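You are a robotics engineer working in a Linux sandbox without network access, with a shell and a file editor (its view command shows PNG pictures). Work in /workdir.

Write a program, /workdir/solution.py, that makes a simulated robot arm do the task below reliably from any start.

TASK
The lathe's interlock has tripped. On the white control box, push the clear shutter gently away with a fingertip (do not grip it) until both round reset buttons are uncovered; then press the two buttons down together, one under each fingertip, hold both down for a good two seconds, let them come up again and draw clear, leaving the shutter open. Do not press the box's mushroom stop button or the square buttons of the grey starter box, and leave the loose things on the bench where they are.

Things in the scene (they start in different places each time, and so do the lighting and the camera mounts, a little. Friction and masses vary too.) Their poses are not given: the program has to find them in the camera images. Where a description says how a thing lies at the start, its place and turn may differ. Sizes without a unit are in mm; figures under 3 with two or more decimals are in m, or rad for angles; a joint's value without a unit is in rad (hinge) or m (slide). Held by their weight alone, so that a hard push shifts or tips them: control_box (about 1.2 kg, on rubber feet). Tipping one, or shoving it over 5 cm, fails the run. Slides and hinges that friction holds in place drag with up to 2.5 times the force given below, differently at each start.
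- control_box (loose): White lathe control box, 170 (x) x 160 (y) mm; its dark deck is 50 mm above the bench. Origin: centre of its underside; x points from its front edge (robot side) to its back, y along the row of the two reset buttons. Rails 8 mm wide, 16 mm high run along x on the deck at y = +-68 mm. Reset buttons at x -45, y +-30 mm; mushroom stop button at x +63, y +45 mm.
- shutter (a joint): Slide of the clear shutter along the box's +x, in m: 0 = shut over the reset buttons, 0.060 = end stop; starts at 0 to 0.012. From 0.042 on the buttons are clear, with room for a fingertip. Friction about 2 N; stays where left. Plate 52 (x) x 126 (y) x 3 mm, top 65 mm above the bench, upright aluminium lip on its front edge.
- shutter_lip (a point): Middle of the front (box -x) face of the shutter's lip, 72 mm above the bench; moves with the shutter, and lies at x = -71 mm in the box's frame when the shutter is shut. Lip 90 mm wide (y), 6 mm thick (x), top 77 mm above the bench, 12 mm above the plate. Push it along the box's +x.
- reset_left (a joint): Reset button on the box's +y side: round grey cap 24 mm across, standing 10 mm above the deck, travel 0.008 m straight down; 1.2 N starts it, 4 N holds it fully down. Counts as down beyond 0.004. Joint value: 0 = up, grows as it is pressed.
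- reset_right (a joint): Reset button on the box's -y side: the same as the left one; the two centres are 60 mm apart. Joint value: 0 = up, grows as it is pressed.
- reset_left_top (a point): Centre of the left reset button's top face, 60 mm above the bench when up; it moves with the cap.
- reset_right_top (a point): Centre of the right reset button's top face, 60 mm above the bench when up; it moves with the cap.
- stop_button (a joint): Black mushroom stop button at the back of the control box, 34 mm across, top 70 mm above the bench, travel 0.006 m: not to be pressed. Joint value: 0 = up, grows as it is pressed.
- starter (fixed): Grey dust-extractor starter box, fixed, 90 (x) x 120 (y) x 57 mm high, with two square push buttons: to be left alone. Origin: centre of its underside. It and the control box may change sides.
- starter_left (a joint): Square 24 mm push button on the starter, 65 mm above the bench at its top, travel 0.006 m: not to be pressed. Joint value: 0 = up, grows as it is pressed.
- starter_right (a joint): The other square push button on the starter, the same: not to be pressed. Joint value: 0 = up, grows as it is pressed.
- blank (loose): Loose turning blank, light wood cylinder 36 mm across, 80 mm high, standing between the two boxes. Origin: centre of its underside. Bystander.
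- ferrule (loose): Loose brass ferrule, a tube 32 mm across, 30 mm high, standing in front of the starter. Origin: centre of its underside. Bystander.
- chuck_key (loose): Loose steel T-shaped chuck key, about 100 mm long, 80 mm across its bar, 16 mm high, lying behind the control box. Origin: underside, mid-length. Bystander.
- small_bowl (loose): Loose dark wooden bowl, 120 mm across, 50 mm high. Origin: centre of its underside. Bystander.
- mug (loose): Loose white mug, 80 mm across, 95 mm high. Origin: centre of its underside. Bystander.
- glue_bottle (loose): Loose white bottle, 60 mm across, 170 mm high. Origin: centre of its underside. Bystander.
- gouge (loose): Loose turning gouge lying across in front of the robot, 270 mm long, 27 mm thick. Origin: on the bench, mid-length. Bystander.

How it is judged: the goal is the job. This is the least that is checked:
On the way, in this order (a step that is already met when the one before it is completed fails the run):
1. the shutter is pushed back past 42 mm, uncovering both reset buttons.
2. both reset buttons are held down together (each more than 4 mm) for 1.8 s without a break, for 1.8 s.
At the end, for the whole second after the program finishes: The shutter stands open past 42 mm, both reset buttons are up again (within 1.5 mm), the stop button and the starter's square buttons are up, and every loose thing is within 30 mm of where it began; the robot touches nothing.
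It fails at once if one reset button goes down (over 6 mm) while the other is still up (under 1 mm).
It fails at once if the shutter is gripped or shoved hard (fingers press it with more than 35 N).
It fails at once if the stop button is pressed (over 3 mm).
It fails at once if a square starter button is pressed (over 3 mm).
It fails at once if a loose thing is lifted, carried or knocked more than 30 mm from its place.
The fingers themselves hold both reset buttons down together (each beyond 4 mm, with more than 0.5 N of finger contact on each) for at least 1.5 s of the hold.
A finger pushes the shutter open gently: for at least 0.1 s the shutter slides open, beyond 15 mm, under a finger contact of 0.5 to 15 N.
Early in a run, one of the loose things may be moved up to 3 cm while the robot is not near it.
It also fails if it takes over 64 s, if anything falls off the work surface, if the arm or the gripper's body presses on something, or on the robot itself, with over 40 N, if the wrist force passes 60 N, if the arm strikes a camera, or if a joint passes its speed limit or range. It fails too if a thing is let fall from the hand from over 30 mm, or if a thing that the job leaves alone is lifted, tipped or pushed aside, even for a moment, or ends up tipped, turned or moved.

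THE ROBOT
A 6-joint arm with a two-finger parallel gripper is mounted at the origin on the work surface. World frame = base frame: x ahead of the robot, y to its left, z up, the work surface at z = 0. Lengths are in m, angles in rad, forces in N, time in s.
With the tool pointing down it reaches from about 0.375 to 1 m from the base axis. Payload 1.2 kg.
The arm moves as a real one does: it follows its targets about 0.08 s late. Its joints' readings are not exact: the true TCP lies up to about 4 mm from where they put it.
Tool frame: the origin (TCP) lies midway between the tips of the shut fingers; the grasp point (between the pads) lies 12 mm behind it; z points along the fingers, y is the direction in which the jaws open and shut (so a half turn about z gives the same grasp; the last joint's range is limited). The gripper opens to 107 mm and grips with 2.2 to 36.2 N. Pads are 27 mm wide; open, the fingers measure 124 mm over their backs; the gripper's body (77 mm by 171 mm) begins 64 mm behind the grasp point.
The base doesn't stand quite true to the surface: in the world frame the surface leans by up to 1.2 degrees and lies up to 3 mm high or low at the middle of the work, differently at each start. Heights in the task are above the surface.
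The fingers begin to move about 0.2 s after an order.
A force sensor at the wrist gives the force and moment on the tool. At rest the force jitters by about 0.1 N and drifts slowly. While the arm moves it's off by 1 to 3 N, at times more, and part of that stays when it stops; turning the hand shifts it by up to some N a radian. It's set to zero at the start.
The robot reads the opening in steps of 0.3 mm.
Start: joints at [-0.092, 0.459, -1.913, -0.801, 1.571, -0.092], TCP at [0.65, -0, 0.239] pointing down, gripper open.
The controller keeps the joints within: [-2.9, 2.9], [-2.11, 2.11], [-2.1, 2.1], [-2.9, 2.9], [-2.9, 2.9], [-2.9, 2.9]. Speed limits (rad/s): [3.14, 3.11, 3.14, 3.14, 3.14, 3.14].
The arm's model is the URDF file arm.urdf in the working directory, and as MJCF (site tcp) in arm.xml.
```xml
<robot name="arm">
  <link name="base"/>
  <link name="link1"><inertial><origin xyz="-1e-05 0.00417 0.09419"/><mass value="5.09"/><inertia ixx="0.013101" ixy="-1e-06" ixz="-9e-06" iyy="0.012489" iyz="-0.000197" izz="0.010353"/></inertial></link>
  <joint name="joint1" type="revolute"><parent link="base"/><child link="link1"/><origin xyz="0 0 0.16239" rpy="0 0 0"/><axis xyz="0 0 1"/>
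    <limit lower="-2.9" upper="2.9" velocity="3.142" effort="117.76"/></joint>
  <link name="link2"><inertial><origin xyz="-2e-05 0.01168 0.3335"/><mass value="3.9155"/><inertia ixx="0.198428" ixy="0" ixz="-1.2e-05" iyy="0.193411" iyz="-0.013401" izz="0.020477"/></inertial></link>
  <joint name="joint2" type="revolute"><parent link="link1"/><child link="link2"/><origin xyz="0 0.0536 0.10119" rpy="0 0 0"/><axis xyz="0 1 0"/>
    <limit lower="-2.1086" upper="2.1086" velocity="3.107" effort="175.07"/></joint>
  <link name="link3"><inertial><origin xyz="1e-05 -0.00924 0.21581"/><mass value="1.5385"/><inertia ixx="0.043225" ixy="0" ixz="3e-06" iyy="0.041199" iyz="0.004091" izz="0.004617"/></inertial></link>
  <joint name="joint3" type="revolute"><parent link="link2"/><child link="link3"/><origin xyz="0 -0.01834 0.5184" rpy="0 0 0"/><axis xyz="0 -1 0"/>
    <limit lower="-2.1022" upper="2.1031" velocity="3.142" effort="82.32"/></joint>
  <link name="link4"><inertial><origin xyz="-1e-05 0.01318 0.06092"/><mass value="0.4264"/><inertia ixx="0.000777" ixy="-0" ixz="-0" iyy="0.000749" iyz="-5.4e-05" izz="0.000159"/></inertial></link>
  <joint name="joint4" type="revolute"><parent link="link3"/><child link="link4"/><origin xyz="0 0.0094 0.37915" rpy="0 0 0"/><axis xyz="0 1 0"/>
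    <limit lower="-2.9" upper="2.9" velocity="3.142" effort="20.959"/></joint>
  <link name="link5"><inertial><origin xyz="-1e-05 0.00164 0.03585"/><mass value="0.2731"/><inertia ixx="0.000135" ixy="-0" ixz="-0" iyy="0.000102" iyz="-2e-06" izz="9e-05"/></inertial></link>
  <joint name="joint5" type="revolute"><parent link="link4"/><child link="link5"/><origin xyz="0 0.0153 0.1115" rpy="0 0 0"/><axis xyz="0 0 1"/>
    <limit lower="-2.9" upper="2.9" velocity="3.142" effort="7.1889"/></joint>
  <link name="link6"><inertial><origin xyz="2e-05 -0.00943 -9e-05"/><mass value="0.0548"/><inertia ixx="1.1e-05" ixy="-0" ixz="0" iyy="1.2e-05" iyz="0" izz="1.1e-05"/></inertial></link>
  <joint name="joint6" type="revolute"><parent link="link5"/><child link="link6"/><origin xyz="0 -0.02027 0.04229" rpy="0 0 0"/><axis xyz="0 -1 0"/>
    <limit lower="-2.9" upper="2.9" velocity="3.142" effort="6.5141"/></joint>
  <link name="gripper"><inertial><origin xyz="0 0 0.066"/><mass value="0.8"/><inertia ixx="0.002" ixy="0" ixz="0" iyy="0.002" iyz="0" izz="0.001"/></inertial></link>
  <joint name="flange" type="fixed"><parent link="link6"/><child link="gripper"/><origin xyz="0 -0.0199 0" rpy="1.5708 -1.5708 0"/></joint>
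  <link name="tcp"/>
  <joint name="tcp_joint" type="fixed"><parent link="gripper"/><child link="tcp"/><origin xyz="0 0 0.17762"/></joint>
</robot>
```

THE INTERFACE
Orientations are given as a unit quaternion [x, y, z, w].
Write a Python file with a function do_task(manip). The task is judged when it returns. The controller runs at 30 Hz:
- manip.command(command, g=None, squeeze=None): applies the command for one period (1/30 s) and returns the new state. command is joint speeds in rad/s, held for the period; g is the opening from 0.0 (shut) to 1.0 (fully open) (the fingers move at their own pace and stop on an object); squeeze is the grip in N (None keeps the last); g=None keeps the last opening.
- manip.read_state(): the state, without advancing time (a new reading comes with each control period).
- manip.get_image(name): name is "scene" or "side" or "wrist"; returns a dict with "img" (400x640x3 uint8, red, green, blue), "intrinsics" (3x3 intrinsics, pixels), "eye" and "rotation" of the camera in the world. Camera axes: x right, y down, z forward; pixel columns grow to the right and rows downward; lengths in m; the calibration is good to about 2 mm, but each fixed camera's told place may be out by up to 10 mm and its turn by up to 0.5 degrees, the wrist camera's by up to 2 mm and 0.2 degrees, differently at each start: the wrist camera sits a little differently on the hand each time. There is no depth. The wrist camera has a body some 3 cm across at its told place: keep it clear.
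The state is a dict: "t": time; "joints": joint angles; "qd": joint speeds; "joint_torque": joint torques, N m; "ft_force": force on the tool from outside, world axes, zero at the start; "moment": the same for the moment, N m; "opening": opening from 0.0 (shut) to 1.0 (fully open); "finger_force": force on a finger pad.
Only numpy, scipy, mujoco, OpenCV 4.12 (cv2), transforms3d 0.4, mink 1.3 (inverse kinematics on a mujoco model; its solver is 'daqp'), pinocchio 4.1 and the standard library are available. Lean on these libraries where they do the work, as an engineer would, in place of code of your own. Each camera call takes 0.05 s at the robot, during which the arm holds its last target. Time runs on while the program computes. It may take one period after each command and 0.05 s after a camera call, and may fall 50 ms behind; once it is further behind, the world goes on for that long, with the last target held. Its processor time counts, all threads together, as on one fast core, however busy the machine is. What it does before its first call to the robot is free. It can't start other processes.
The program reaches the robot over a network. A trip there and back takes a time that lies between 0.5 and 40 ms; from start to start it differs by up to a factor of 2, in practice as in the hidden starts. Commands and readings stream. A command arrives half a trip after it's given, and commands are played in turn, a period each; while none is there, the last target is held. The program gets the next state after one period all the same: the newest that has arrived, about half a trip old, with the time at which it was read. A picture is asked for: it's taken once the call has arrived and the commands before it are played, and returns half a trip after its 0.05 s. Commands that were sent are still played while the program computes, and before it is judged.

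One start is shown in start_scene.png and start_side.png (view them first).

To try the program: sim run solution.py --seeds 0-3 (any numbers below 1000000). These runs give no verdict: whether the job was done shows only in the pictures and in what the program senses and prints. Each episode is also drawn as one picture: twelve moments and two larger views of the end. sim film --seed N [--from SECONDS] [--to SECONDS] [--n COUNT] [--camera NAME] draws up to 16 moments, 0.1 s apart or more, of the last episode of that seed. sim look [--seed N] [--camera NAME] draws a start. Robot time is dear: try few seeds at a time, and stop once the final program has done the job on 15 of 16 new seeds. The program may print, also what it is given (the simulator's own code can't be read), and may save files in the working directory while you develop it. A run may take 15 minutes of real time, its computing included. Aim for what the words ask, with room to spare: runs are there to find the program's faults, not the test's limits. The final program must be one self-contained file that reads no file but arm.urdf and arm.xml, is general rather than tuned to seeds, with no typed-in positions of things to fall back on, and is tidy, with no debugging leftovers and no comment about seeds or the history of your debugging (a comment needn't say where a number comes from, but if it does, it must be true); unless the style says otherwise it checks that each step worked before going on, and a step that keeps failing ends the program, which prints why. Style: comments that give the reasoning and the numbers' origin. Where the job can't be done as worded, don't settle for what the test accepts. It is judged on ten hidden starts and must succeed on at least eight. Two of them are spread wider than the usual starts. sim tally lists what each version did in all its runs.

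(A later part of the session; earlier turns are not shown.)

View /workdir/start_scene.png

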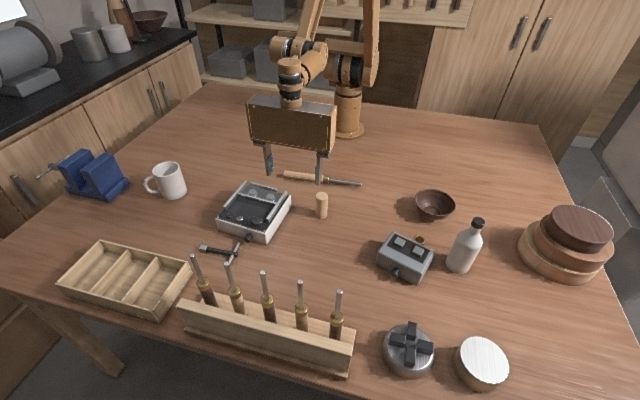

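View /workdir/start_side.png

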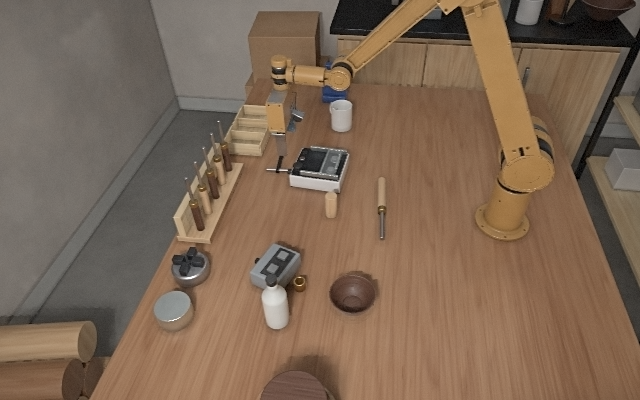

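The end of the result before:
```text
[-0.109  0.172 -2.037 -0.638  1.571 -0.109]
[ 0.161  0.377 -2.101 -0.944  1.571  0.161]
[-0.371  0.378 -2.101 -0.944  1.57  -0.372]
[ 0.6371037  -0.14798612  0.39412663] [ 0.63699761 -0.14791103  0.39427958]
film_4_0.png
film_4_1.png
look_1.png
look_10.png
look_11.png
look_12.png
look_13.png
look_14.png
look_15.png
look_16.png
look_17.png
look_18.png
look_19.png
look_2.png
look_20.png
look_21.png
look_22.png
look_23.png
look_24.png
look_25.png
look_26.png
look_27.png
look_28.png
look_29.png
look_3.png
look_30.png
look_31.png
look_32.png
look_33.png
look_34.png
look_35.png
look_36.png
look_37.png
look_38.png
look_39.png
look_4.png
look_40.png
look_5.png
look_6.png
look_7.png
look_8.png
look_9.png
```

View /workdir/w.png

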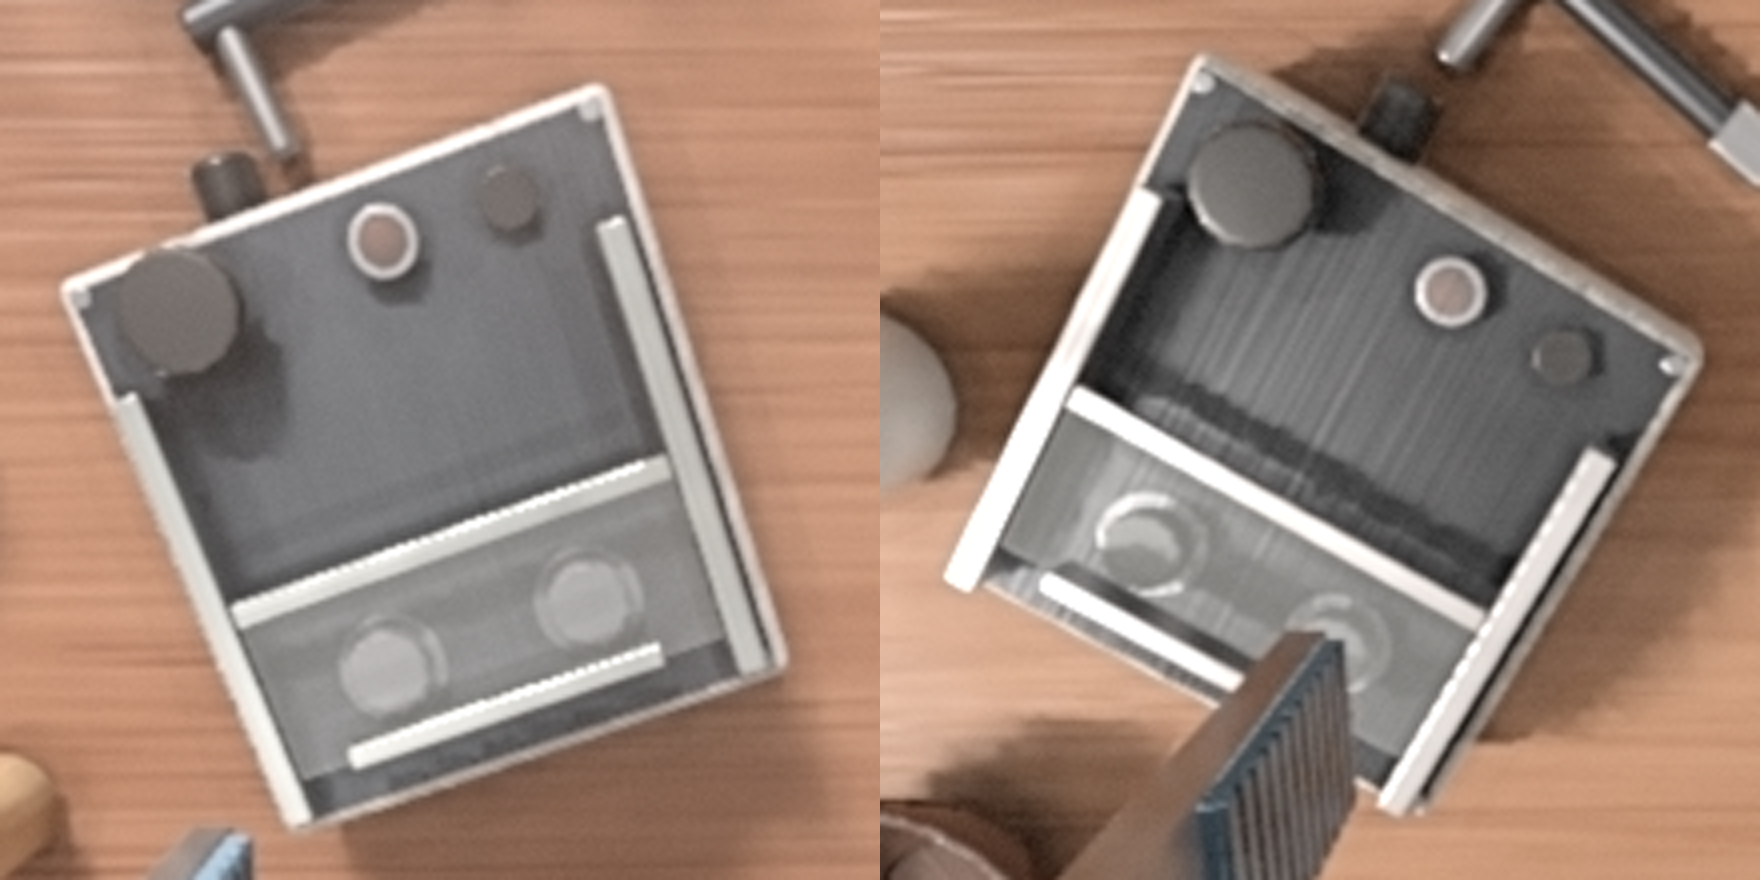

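```bash
cd /workdir; python -c "
import cv2,numpy as np
I=[cv2.resize(cv2.imread(f'pics/look_{i}.png'),None,fx=.6,fy=.6,interpolation=cv2.INTER_AREA) for i in range(11,41)]
cv2.imwrite('w.png',np.vstack([np.hstack(I[k:k+5]) for k in range(0,30,5)]))"
```

View /workdir/w.png

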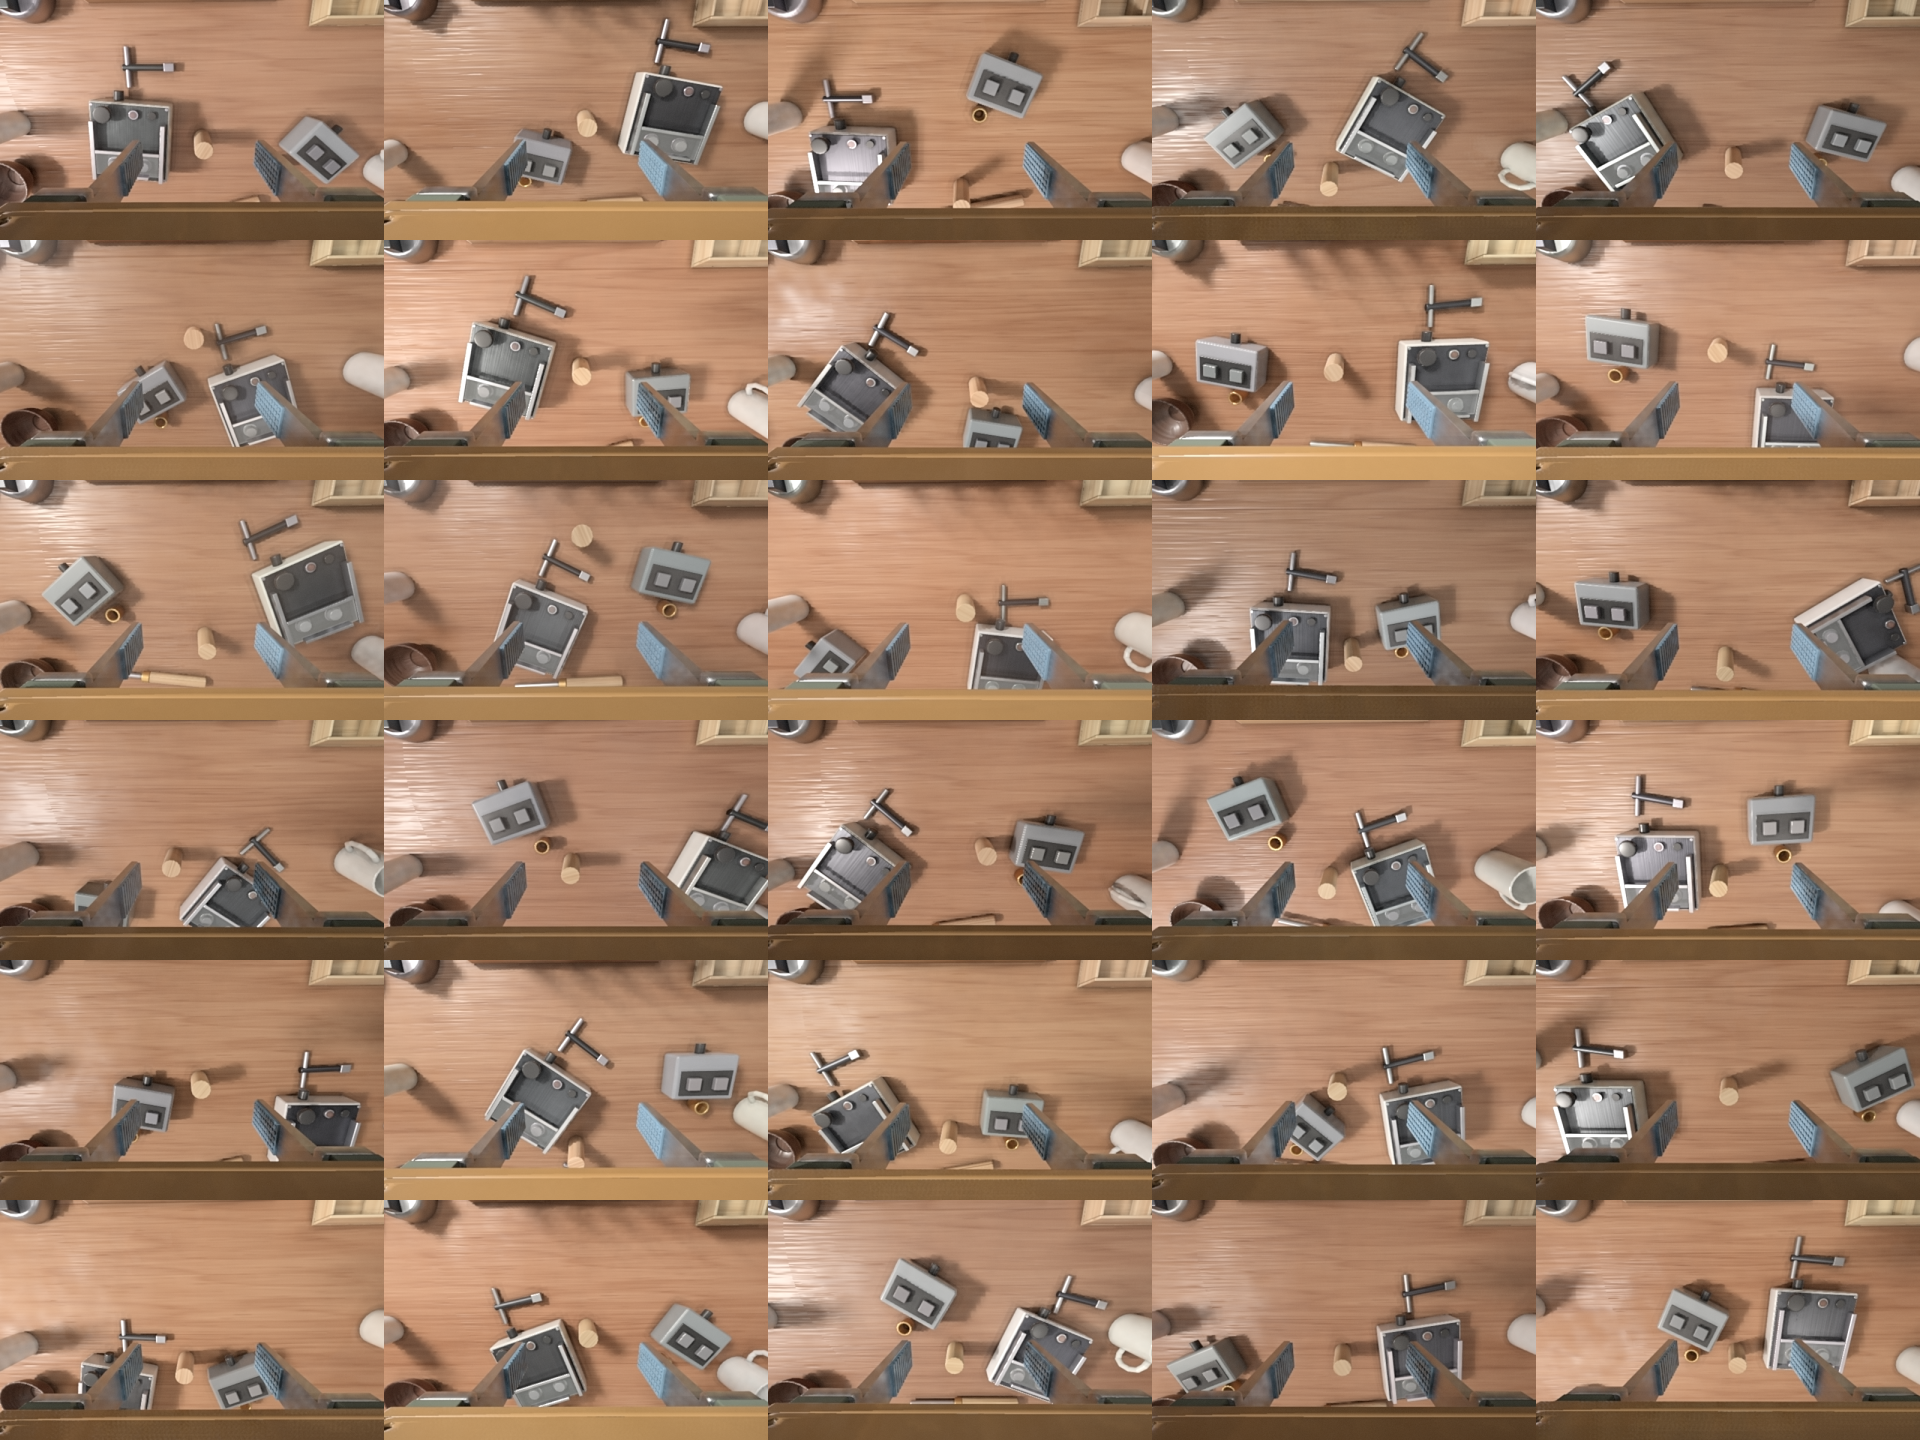

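```bash
cd /workdir; cat > t2.py <<'E'
import pickle,cv2,numpy as np
from scipy.spatial.transform import Rotation as Rot
from scipy.optimize import least_squares
a=pickle.load(open('data/e0.pkl','rb'));b=pickle.load(open('data/e1.pkl','rb'))
def proj(im,P):
    c=(P-im['eye'])@Rot.from_quat(im['rotation']).as_matrix(); u=c@np.array(im['intrinsics']).T; return u[...,:2]/u[...,2:]
def W(p,B): return B@Rot.from_euler('z',p[3]).as_matrix().T+p[:3]
def rect(im,p,z):
    g=np.arange(-100,100,.25)/1000
    X,Y=np.meshgrid(-g,-g,indexing='ij'); u=proj(im,W(p,np.stack([X,Y,X*0+z],-1))).astype('f4')
    o=cv2.remap(im['img'][...,::-1].copy(),u[...,0],u[...,1],cv2.INTER_CUBIC)
    for k in range(0,800,40):
        for l in range(0,800,40): cv2.circle(o,(k,l),1,(0,0,255) if k!=400 and l!=400 else (0,255,0),-1)
    return o
B=np.array([[85,80,50],[85,-80,50],[-85,-80,50],[-85,80,50],[63,45,70],[-45,30,60],[-45,-30,60]])/1e3
uv=(np.array([[57,284],[603,80],[791,668],[292,832],[178,311],[383,672],[583,604]])+.5)/4-.5+[170,30]
im=a[5][1]
r=least_squares(lambda p:(proj(im,W(p,B))-uv).ravel(),[.6,-.1,0,0]); print(r.x,r.fun.round(1))
cv2.imwrite('w.png',np.vstack([np.hstack([rect(a[k][1],r.x,.05),rect(a[k][1],r.x,.066)]) for k in (5,4)]))
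E
python t2.py
```

View /workdir/w.png

```text
[ 0.61631787 -0.10585831 -0.00570181  0.32940284] [-0.8 -0.3  0.2 -0.1 -1.1  0.2 -0.7  0.6  0.4  0.7  1.5 -0.7  0.5 -0.4]
```

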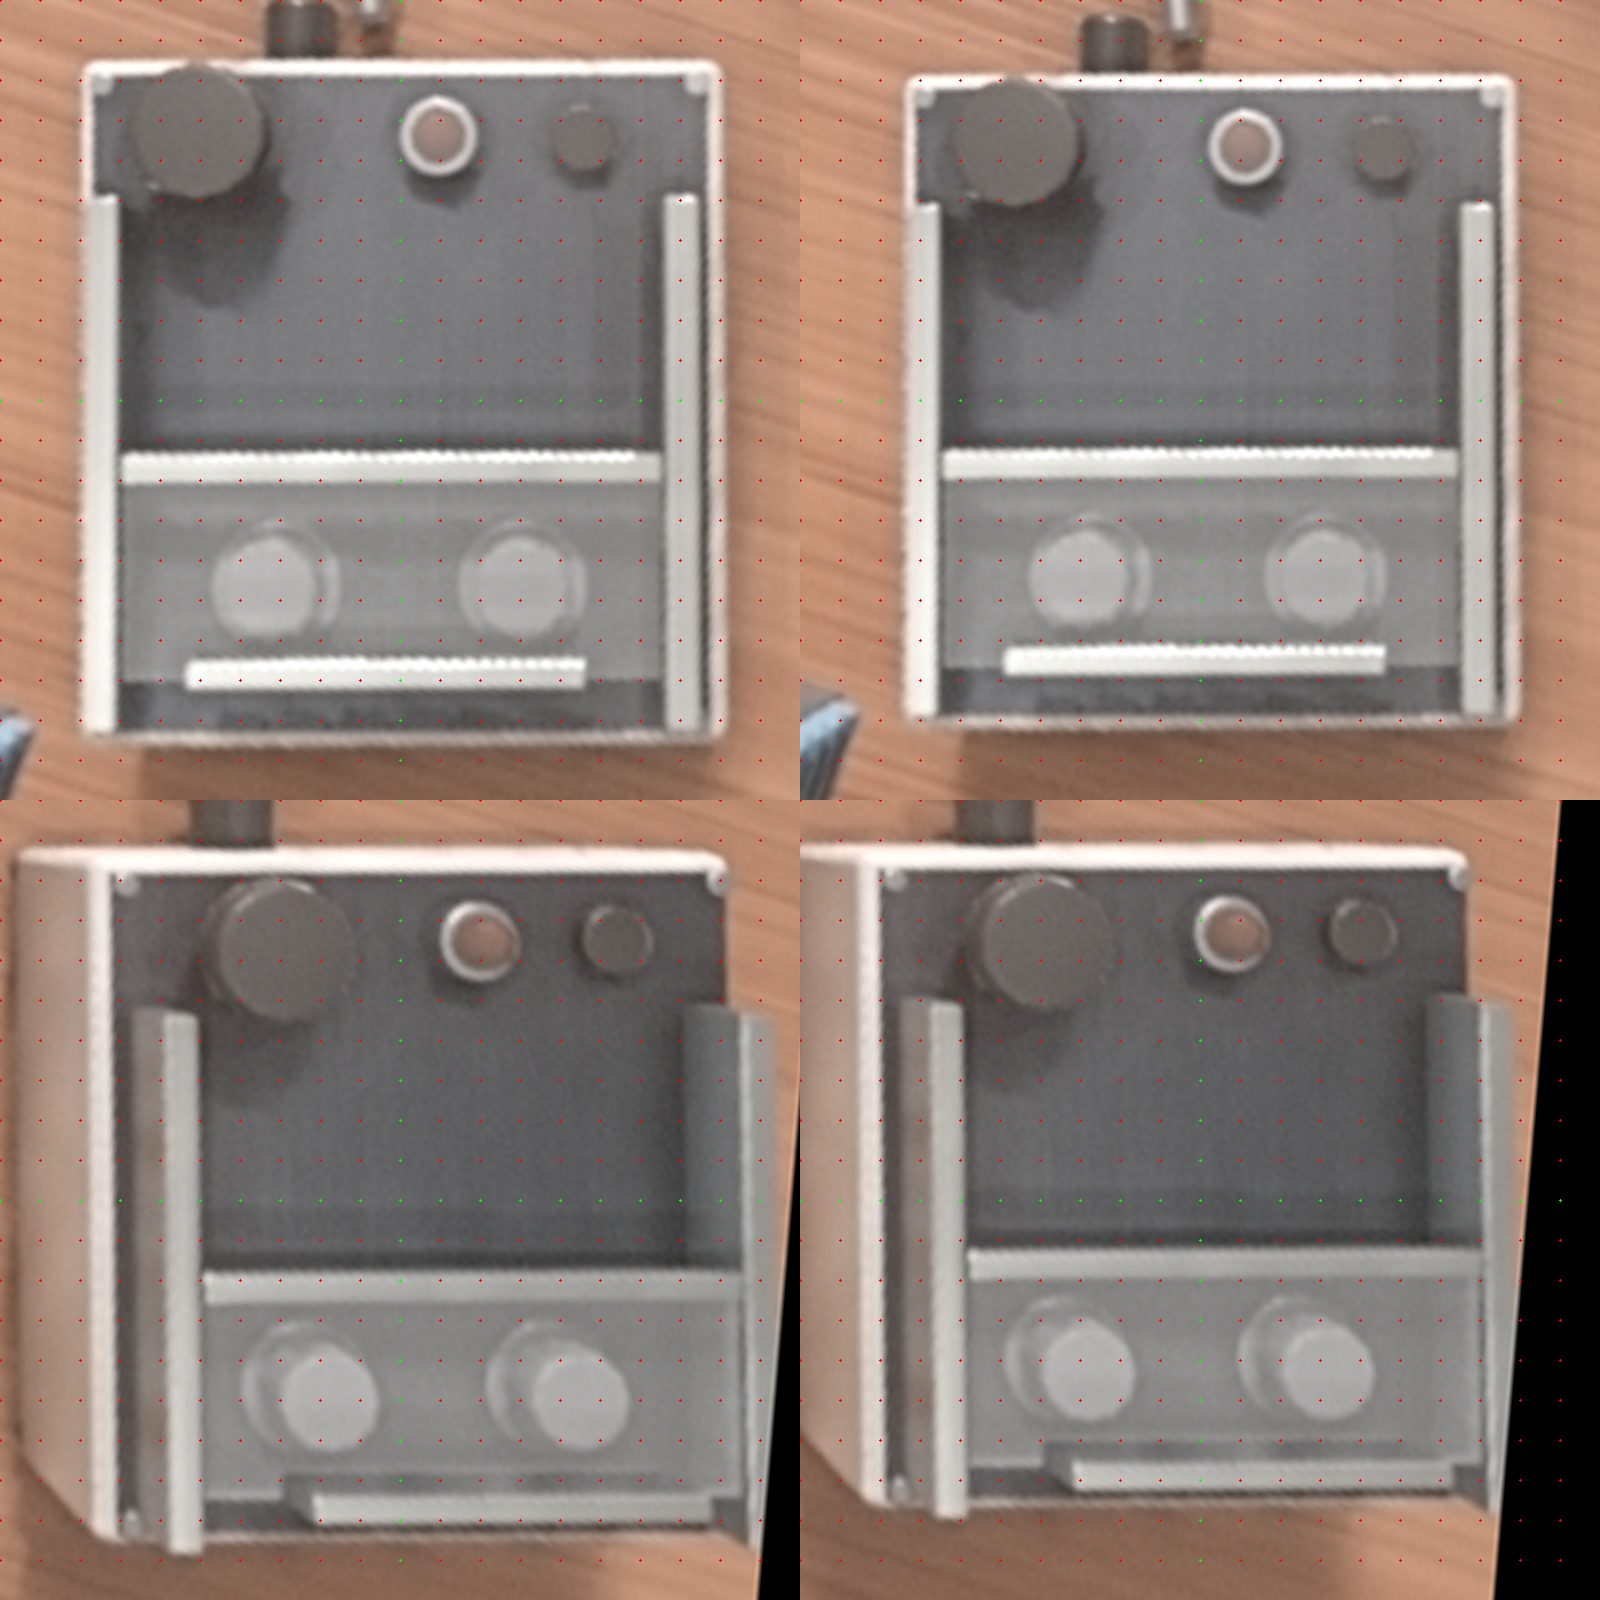

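```bash
cd /workdir; cat > solution.py <<'E'
"""Reset the lathe's interlock: slide the shutter open, then hold both reset buttons down.

1. Find the control box in a high wrist-camera picture; measure it and its shutter from close by.
2. Push the shutter's lip with the shut fingers, and look again to see that it stands open.
3. Open the fingers to the buttons' spacing, press until both bottom out, hold, rise, look again.

Lengths are in m, angles in rad, forces in N, unless a comment says otherwise.
"""
from collections import namedtuple

import cv2
import mink
import mujoco
import numpy as np
from scipy.ndimage import maximum_filter
from scipy.optimize import least_squares
from scipy.spatial.transform import Rotation

MM = 1e-3
DT = 1 / 30
UP = np.array([0.0, 0.0, 1.0])

# The control box in its own frame, from the task's description.
DECK_Z = 50 * MM
BUTTON_X, BUTTON_Y, BUTTON_Z = -45 * MM, 30 * MM, 60 * MM
BUTTON_TRAVEL = 8 * MM
LIP_X, LIP_TOP = -71 * MM, 77 * MM
SHUTTER_GOAL = 55 * MM      # well past the 42 mm needed, yet short of the end stop at 60 mm
SHUTTER_ENOUGH = 50 * MM    # leaves a fingertip on a button 5 mm or more from the lip

# The hand, from the task's description.
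STROKE = 107 * MM
FINGER_THICKNESS = (124 - 107) / 2 * MM
FINGER_HALF_WIDTH = 27 / 2 * MM
PRESS_OPENING = (2 * BUTTON_Y - FINGER_THICKNESS) / STROKE   # a finger's middle over each cap's


class Failure(Exception):
    """A step did not work and trying again is useless or unsafe."""


def turn(axis, angle):
    return Rotation.from_rotvec(np.asarray(axis, float) * angle).as_matrix()


class Box(namedtuple("Box", "x y z yaw shutter")):
    """Pose of the control box and its shutter's travel. The bench's lean is left out:
    1.2 degrees is little more than 1 mm across the buttons."""

    @property
    def rotation(self):
        return turn(UP, self.yaw)

    def to_world(self, points):
        return np.asarray(points) @ self.rotation.T + self[:3]


# ---------------------------------------------------------------------------------- vision

def edge_model():
    """Points on the box's edges, each with the direction towards the edge's brighter side.

    Edges are used as glare turns the deck anything from black to white. Sizes that the task does
    not give (deck border, rail ends, shutter's rear bar, lamp) were measured in wrist pictures.
    Returns the points, their directions, and which of them move with the shutter."""
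    rows = []

    def line(a, b, z, bright, slides=False):
        count = max(2, int(np.hypot(*np.subtract(b, a)) / 4))
        rows.extend([*p, z, *bright, 0, slides] for p in np.linspace(a, b, count))

    def disc(x, y, z, radius):
        for a in np.linspace(0, 2 * np.pi, 16, endpoint=False):
            c, s = np.cos(a), np.sin(a)
            rows.append([x + radius * c, y + radius * s, z, -c, -s, 0, False])

    line((81, -68), (81, 24), 50, (1, 0))       # dark deck in its white rim (all in mm)
    line((-81, -56), (-81, 56), 50, (-1, 0))
    disc(65, -10, 55, 9.5)                      # the lamp's bright ring
    for side in (-1, 1):
        line((56, 76 * side), (74, 76 * side), 50, (0, side))
        line((-76, 64 * side), (46, 64 * side), 66, (0, side))      # top of a rail
        line((-76, 72 * side), (46, 72 * side), 66, (0, -side))
        line((49, 66 * side), (49, 70 * side), 66, (-1, 0))
        disc(-45, 30 * side, 60, 12)                                # reset cap
        line((-68 + 3 * side, -42), (-68 + 3 * side, 42), 77, (-side, 0), True)   # lip
        line((-22 + 3 * side, -54), (-22 + 3 * side, 54), 66, (-side, 0), True)   # rear bar
    rows = np.array(rows, float)
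    return rows[:, :3] * MM, rows[:, 3:6], rows[:, 6] > 0


EDGE_POINTS, EDGE_BRIGHT, EDGE_SLIDES = edge_model()
FAINT_EDGE = 4.0    # grey levels per pixel: above the picture's noise, below the box's edges


class Picture:
    """One calibrated picture."""

    def __init__(self, shot):
        self.eye = np.asarray(shot["eye"], float)
        self.rotation = Rotation.from_quat(shot["rotation"]).as_matrix()
        self.intrinsics = np.asarray(shot["intrinsics"], float)
        # In the blue channel the wooden bench is dark, so white and metal parts stand out.
        self.grey = cv2.GaussianBlur(shot["img"][..., 2].astype(np.float32), (0, 0), 0.7)

    def project(self, points):
        rays = (points - self.eye) @ self.rotation @ self.intrinsics.T
        return rays[..., :2] / rays[..., 2:]

    def sample(self, pixels):
        pixels = pixels.astype(np.float32)
        return cv2.remap(self.grey, pixels[..., 0], pixels[..., 1], cv2.INTER_LINEAR,
                         borderMode=cv2.BORDER_REPLICATE)

    def edge_pixels(self, box):
        points = EDGE_POINTS + np.outer(EDGE_SLIDES, (box.shutter, 0, 0))
        return self.project(box.to_world(points))

    def edge_profiles(self, box, offsets):
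        """Pixels and normals of the model's edges, and the brightness slope at offsets across."""
        pixels = self.edge_pixels(box)
        points = EDGE_POINTS + np.outer(EDGE_SLIDES, (box.shutter, 0, 0))
        along = self.project(box.to_world(points + MM * np.cross(UP, EDGE_BRIGHT))) - pixels
        normals = along[:, ::-1] * (-1, 1) / np.linalg.norm(along, axis=1, keepdims=True)

        def brightness(shift):
            return self.sample(pixels[:, None] + normals[:, None] * (offsets + shift)[:, None])

        return pixels, normals, brightness(0.5) - brightness(-0.5)

    def support(self, box):
        """For each model point: is there an edge of the right sense within about a pixel?"""
        offsets = np.arange(-2.5, 2.6, 0.5)
        slopes = self.edge_profiles(box, offsets)[2]
        return (slopes.max(1) > FAINT_EDGE) & (abs(offsets[slopes.argmax(1)]) <= 1)


def saturate(slope):
    """Flatten strong edges, so that one glint cannot outvote the rest of the outline."""
    return slope / (abs(slope) + 2 * FAINT_EDGE)


def scan_shutter(pictures, box):
    """Try the shutter's whole travel; its lip and rear bar both match in one place only."""
    def match(travel):
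        trial = box._replace(shutter=travel)
        return sum(saturate(p.edge_profiles(trial, np.zeros(1))[2][EDGE_SLIDES]).sum()
                   for p in pictures)

    return box._replace(shutter=max(np.arange(-3, 64, 1.5) * MM, key=match))


def snap_to_edges(pictures, box, reach, with_shutter):
    """One robust least-squares fit to the edges found within reach pixels of the model's."""
    offsets = np.arange(-reach, reach + 0.1, 0.25)
    matches = []
    for picture in pictures:
        pixels, normals, slopes = picture.edge_profiles(box, offsets)
        best = (slopes * np.exp(-(offsets / reach) ** 2 / 2)).argmax(1)
        slope = slopes[np.arange(len(best)), best]
        found = (slope > FAINT_EDGE) & (with_shutter | ~EDGE_SLIDES)
        matches.append((picture, pixels + normals * offsets[best, None],
                        normals * (found * saturate(slope))[:, None]))

    def misfit(values):
        errors = [((p.edge_pixels(Box(*values)) - seen) * normals).sum(1)
                  for p, seen, normals in matches]
        # The weak pull to the previous estimate only pins what no edge determines.
        return np.concatenate(errors + [(values - box) * 50])

    return Box(*least_squares(misfit, box, loss="cauchy", f_scale=reach / 5,
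                              x_scale=[1, 1, 1, 10, 1], max_nfev=6).x)


def fit_box(pictures, box):
    """Refine a rough pose. Returns it with the shares of the box's and the shutter's edges seen."""
    for reach in (6, 4):
        box = snap_to_edges(pictures, box, reach, with_shutter=False)
    box = scan_shutter(pictures, box)
    for reach in (3, 2, 2):
        box = snap_to_edges(pictures, box, reach, with_shutter=True)
    seen = np.mean([p.support(box) for p in pictures], axis=0)
    return box, seen[~EDGE_SLIDES].mean(), seen[EDGE_SLIDES].mean()


def rough_poses(picture, centre, half_size, yaws, count):
    """The best few poses by template matching, in top views at the deck's and the rails' height."""
    cell, half = 2.5 * MM, 48       # a template of 48 cells each way holds the box at any turn
    xs, ys = (c + np.arange(-h - half * cell, h + half * cell, cell)
              for c, h in zip(centre, half_size))
    grid = np.stack(np.meshgrid(xs, ys, indexing="ij"), -1)
    heights = (DECK_Z, 66 * MM)
    layers = []
    for z in heights:
        top = picture.sample(picture.project(np.dstack([grid, np.full(grid.shape[:2], z)])))
        slope = np.dstack(np.gradient(cv2.GaussianBlur(top, (0, 0), 0.7)))
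        layers.append(slope / (np.linalg.norm(slope, axis=2, keepdims=True) + 2 * FAINT_EDGE))
    features = np.dstack(layers).astype(np.float32)

    points, bright = EDGE_POINTS[~EDGE_SLIDES], EDGE_BRIGHT[~EDGE_SLIDES]
    layer = (points[:, 2] > np.mean(heights)).astype(int)
    scores = []
    for yaw in yaws:
        rotation = turn(UP, yaw)
        i, j = (np.rint((points @ rotation.T)[:, :2] / cell).astype(int) + half).T
        template = np.zeros((2 * half + 1, 2 * half + 1, 4), np.float32)
        for axis in (0, 1):
            template[i, j, 2 * layer + axis] = (bright @ rotation.T)[:, axis]
        scores.append(cv2.matchTemplate(features, template, cv2.TM_CCORR))
    scores = np.array(scores)
    peaks = np.argwhere(scores == maximum_filter(scores, size=5))
    peaks = peaks[np.argsort(-scores[tuple(peaks.T)])[:count]]
    return [Box(xs[i + half], ys[j + half], 0.0, yaws[k], 0.0) for k, i, j in peaks]


def best_fit(pictures, guesses):
    """Of the guesses' fits that stand on the bench, the one with most of its edges seen."""
    fits = [fit_box(pictures, guess) for guess in guesses]
    # Bench height: 3 mm, plus 1.2 degrees over 0.4 m, plus the arm's 4 mm, plus fitting error.
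    fits = [fit for fit in fits if abs(fit[0].z) < 25 * MM]
    return max(fits, key=lambda fit: 2 * fit[1] + fit[2], default=(None, 0.0, 0.0))
E
cat > t3.py <<'E'
import pickle,cv2,numpy as np,time,sys
from solution import *
cv2.setNumThreads(1)
a=pickle.load(open('data/e0.pkl','rb'));b=pickle.load(open('data/e1.pkl','rb'))
shots=[x[1] for x in a[3:]+b[3:5]]
for i in list(range(1,5))+list(range(11,41)):
    s=dict(a[2][1]); s['img']=cv2.imread(f'pics/look_{i}.png')[...,::-1]; shots.append(s)
out=[]
for k,s in enumerate(shots):
    t=time.time(); p=Picture(s); g=rough_poses(p,(.58,0),(.22,.45),np.radians(np.arange(-80,81,4)),5); t1=time.time()
    F=[fit_box([p],x) for x in g]; t2=time.time()
    bx,q1,q2=best_fit([p],g)
    print(k,np.round(bx,4),round(q1,2),round(q2,2),[(round(float(f[1]),2),round(float(f[2]),2)) for f in F],round(t1-t,2),round(t2-t1,2))
    im=s['img'][...,::-1].copy()
    if bx:
      for u in p.edge_pixels(bx): cv2.circle(im,tuple(np.rint(u).astype(int)),1,(0,255,0),-1)
    out.append(cv2.resize(im,None,fx=.6,fy=.6,interpolation=cv2.INTER_AREA))
out.append(out[0]*0)
cv2.imwrite('w.png',np.vstack([np.hstack(out[k:k+5]) for k in range(0,40,5)]))
E
python t3.py
```

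View /workdir/w.png

```text
0 [ 0.6169 -0.1067 -0.0009  0.3307  0.0068] 0.97 0.98 [(0.97, 0.98), (0.63, 0.44), (0.55, 0.98), (0.54, 0.97), (0.4, 0.56)] 2.99 0.22
1 [ 6.180e-01 -1.072e-01 -2.000e-04  3.378e-01  7.100e-03] 0.87 1.0 [(0.87, 1.0), (0.55, 1.0), (0.38, 0.55), (0.4, 1.0), (0.39, 1.0)] 2.65 0.22
2 [ 6.160e-01 -1.066e-01  2.000e-04  3.284e-01  7.400e-03] 0.94 1.0 [(0.94, 1.0), (0.6, 0.44), (0.56, 1.0), (0.46, 0.44), (0.5, 1.0)] 2.63 0.22
3 [ 0.5654  0.2638  0.0111 -0.5427  0.0116] 0.82 0.95 [(0.82, 0.95), (0.52, 0.65), (0.45, 0.39), (0.48, 0.46), (0.56, 0.93)] 2.69 0.23
4 [ 0.5668  0.2647  0.0088 -0.5446  0.0111] 0.87 0.89 [(0.87, 0.89), (0.72, 0.88), (0.53, 0.44), (0.52, 0.45), (0.5, 0.56)] 2.69 0.23
5 [ 0.5671  0.2623  0.0119 -0.5409  0.0114] 0.79 0.95 [(0.79, 0.95), (0.52, 0.45), (0.42, 0.55), (0.48, 0.45), (0.49, 0.95)] 2.71 0.23
6 [ 6.171e-01 -1.073e-01  2.000e-04  3.344e-01  6.900e-03] 0.86 0.78 [(0.86, 0.78), (0.52, 0.32), (0.65, 0.44), (0.52, 0.79), (0.51, 0.78)] 2.7 0.22
7 [ 0.6127  0.1333  0.0034 -0.4572  0.0076] 0.8 0.73 [(0.8, 0.73), (0.6, 0.34), (0.49, 0.42), (0.52, 0.73), (0.52, 0.34)] 2.75 0.23
8 [ 5.438e-01 -1.400e-01 -5.000e-04  4.815e-01  9.500e-03] 0.77 0.51 [(0.77, 0.51), (0.51, 0.52), (0.59, 0.25), (0.33, 0.44), (0.42, 0.61)] 2.79 0.23
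9 [ 0.5828  0.134   0.0029 -0.0787  0.0085] 0.81 0.46 [(0.81, 0.46), (0.52, 0.25), (0.52, 0.45), (0.36, 0.47), (0.42, 0.46)] 2.88 0.22
10 [ 0.6284 -0.187  -0.0055 -0.1686  0.0039] 0.9 0.79 [(0.9, 0.79), (0.62, 0.44), (0.53, 0.79), (0.48, 0.4), (0.4, 0.32)] 2.7 0.23
11 [ 0.5246  0.2335  0.0084 -0.0495  0.0028] 0.45 0.4 [(0.36, 0.47), (0.39, 0.31), (0.35, 0.33), (0.45, 0.4), (0.3, 0.05)] 2.67 0.23
12 [ 6.055e-01 -8.670e-02  1.400e-03 -4.941e-01 -3.000e-04] 0.77 0.99 [(0.77, 0.99), (0.42, 0.44), (0.4, 0.29), (0.42, 0.99), (0.36, 0.19)] 2.69 0.23
13 [0.5744 0.2207 0.0025 0.4771 0.0096] 0.72 0.78 [(0.59, 0.78), (0.72, 0.78), (0.5, 0.44), (0.46, 0.3), (0.41, 0.78)] 2.68 0.31
14 [ 0.5287 -0.134   0.0024  0.3683  0.0105] 0.7 0.67 [(0.7, 0.67), (0.54, 0.27), (0.42, 0.62), (0.31, 0.43), (0.3, 0.27)] 3.11 0.24
15 [ 0.605   0.1496  0.0045 -0.3042  0.003 ] 0.86 0.64 [(0.86, 0.64), (0.63, 0.34), (0.45, 0.42), (0.53, 0.65), (0.48, 0.35)] 2.9 0.24
16 [ 0.5469  0.24   -0.005  -0.7453  0.0023] 0.56 0.85 [(0.47, 0.55), (0.47, 0.55), (0.56, 0.85), (0.39, 0.44), (0.36, 0.45)] 3.13 0.28
17 [ 0.5841 -0.1932  0.0085  0.0281  0.0124] 0.7 0.54 [(0.7, 0.54), (0.42, 0.54), (0.46, 0.38), (0.35, 0.16), (0.37, 0.45)] 2.96 0.24
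18 [ 0.4893 -0.1394 -0.0007 -0.018   0.0356] 0.35 0.45 [(0.3, 0.47), (0.27, 0.31), (0.35, 0.45), (0.32, 0.43), (0.35, 0.45)] 2.84 0.24
19 [ 0.6361 -0.2273  0.0069  0.4282  0.0035] 0.88 0.96 [(0.88, 0.96), (0.45, 0.96), (0.44, 0.52), (0.26, 0.02), (0.52, 0.43)] 2.77 0.22
20 [ 0.5631  0.0873  0.0078 -0.389   0.0047] 0.66 0.7 [(0.66, 0.7), (0.38, 0.53), (0.3, 0.22), (0.47, 0.3), (0.32, 0.11)] 2.74 0.23
21 [ 0.4898 -0.1006  0.0104 -0.1127 -0.0007] 0.39 0.56 [(0.31, 0.42), (0.34, 0.48), (0.25, 0.05), (0.39, 0.56), (0.3, 0.44)] 2.72 0.24
22 [ 0.5303  0.1196  0.0086 -0.0603  0.0052] 0.69 0.67 [(0.69, 0.67), (0.39, 0.51), (0.39, 0.25), (0.39, 0.66), (0.33, 0.35)] 2.67 0.23
23 [ 0.5577 -0.2616  0.0014 -0.9812  0.0014] 0.74 0.52 [(0.74, 0.52), (0.54, 0.33), (0.42, 0.21), (0.4, 0.22), (0.32, 0.38)] 2.7 0.25
24 [ 0.4655 -0.0777 -0.0024 -0.6265  0.0111] 0.58 0.47 [(0.58, 0.47), (0.38, 0.33), (0.43, 0.33), (0.39, 0.33), (0.4, 0.33)] 2.67 0.22
25 [ 0.5382 -0.292   0.0102 -0.3608  0.0031] 0.58 0.62 [(0.58, 0.62), (0.41, 0.43), (0.33, 0.14), (0.33, 0.19), (0.33, 0.26)] 2.73 0.24
26 [ 0.5508  0.2319  0.0047 -0.7261  0.0025] 0.5 0.81 [(0.5, 0.81), (0.37, 0.54), (0.4, 0.44), (0.44, 0.49), (0.34, 0.08)] 2.76 0.23
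27 [ 0.5188 -0.1137  0.0011  0.3674  0.0012] 0.58 0.64 [(0.29, 0.18), (0.38, 0.55), (0.43, 0.59), (0.58, 0.64), (0.28, 0.04)] 2.73 0.24
28 [ 0.5585  0.1513  0.004  -0.0033  0.0055] 0.76 0.38 [(0.76, 0.38), (0.57, 0.2), (0.49, 0.36), (0.46, 0.38), (0.6, 0.2)] 2.7 0.23
29 [ 0.4956 -0.2736 -0.0086  0.0032  0.0082] 0.46 0.45 [(0.46, 0.45), (0.2, 0.5), (0.37, 0.44), (0.2, 0.43), (0.19, 0.5)] 2.82 0.23
30 [ 0.5794  0.0873  0.0012 -0.6005  0.0065] 0.84 0.69 [(0.84, 0.69), (0.59, 0.33), (0.27, 0.21), (0.39, 0.56), (0.34, 0.17)] 2.97 0.26
31 [ 0.5186  0.214  -0.0014  0.4845  0.0533] 0.53 0.19 [(0.53, 0.19), (0.34, 0.54), (0.25, 0.29), (0.39, 0.18), (0.38, 0.12)] 2.95 0.25
32 [ 0.5224 -0.17    0.0012  0.2     0.0059] 0.62 0.33 [(0.62, 0.33), (0.33, 0.26), (0.44, 0.16), (0.4, 0.6), (0.23, 0.15)] 2.77 0.23
33 [ 0.5369  0.2751  0.0049 -0.0009  0.0069] 0.63 0.58 [(0.51, 0.45), (0.48, 0.45), (0.63, 0.58), (0.45, 0.55), (0.63, 0.58)] 2.72 0.23
34 [ 0.5089 -0.1211 -0.0209 -1.1812  0.0567] 0.32 0.24 [(0.32, 0.12), (0.28, 0.14), (0.28, 0.24), (0.27, 0.29), (0.32, 0.24)] 2.74 0.23
35 [ 0.5164  0.0854 -0.0029  0.3527  0.0036] 0.77 0.68 [(0.77, 0.68), (0.34, 0.18), (0.41, 0.61), (0.36, 0.22), (0.42, 0.59)] 2.74 0.24
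36 [ 0.542  -0.164  -0.0009 -0.3906  0.0069] 0.71 0.62 [(0.71, 0.62), (0.4, 0.23), (0.55, 0.61), (0.38, 0.23), (0.38, 0.29)] 2.71 0.23
37 [ 0.5392 -0.1586  0.0049  0.1606  0.006 ] 0.73 0.42 [(0.73, 0.42), (0.45, 0.29), (0.3, 0.3), (0.4, 0.14), (0.45, 0.41)] 2.78 0.23
38 [ 0.6053 -0.1603  0.0019 -0.0508  0.0109] 0.85 0.58 [(0.85, 0.58), (0.56, 0.58), (0.49, 0.57), (0.46, 0.36), (0.43, 0.44)] 2.71 0.22
```

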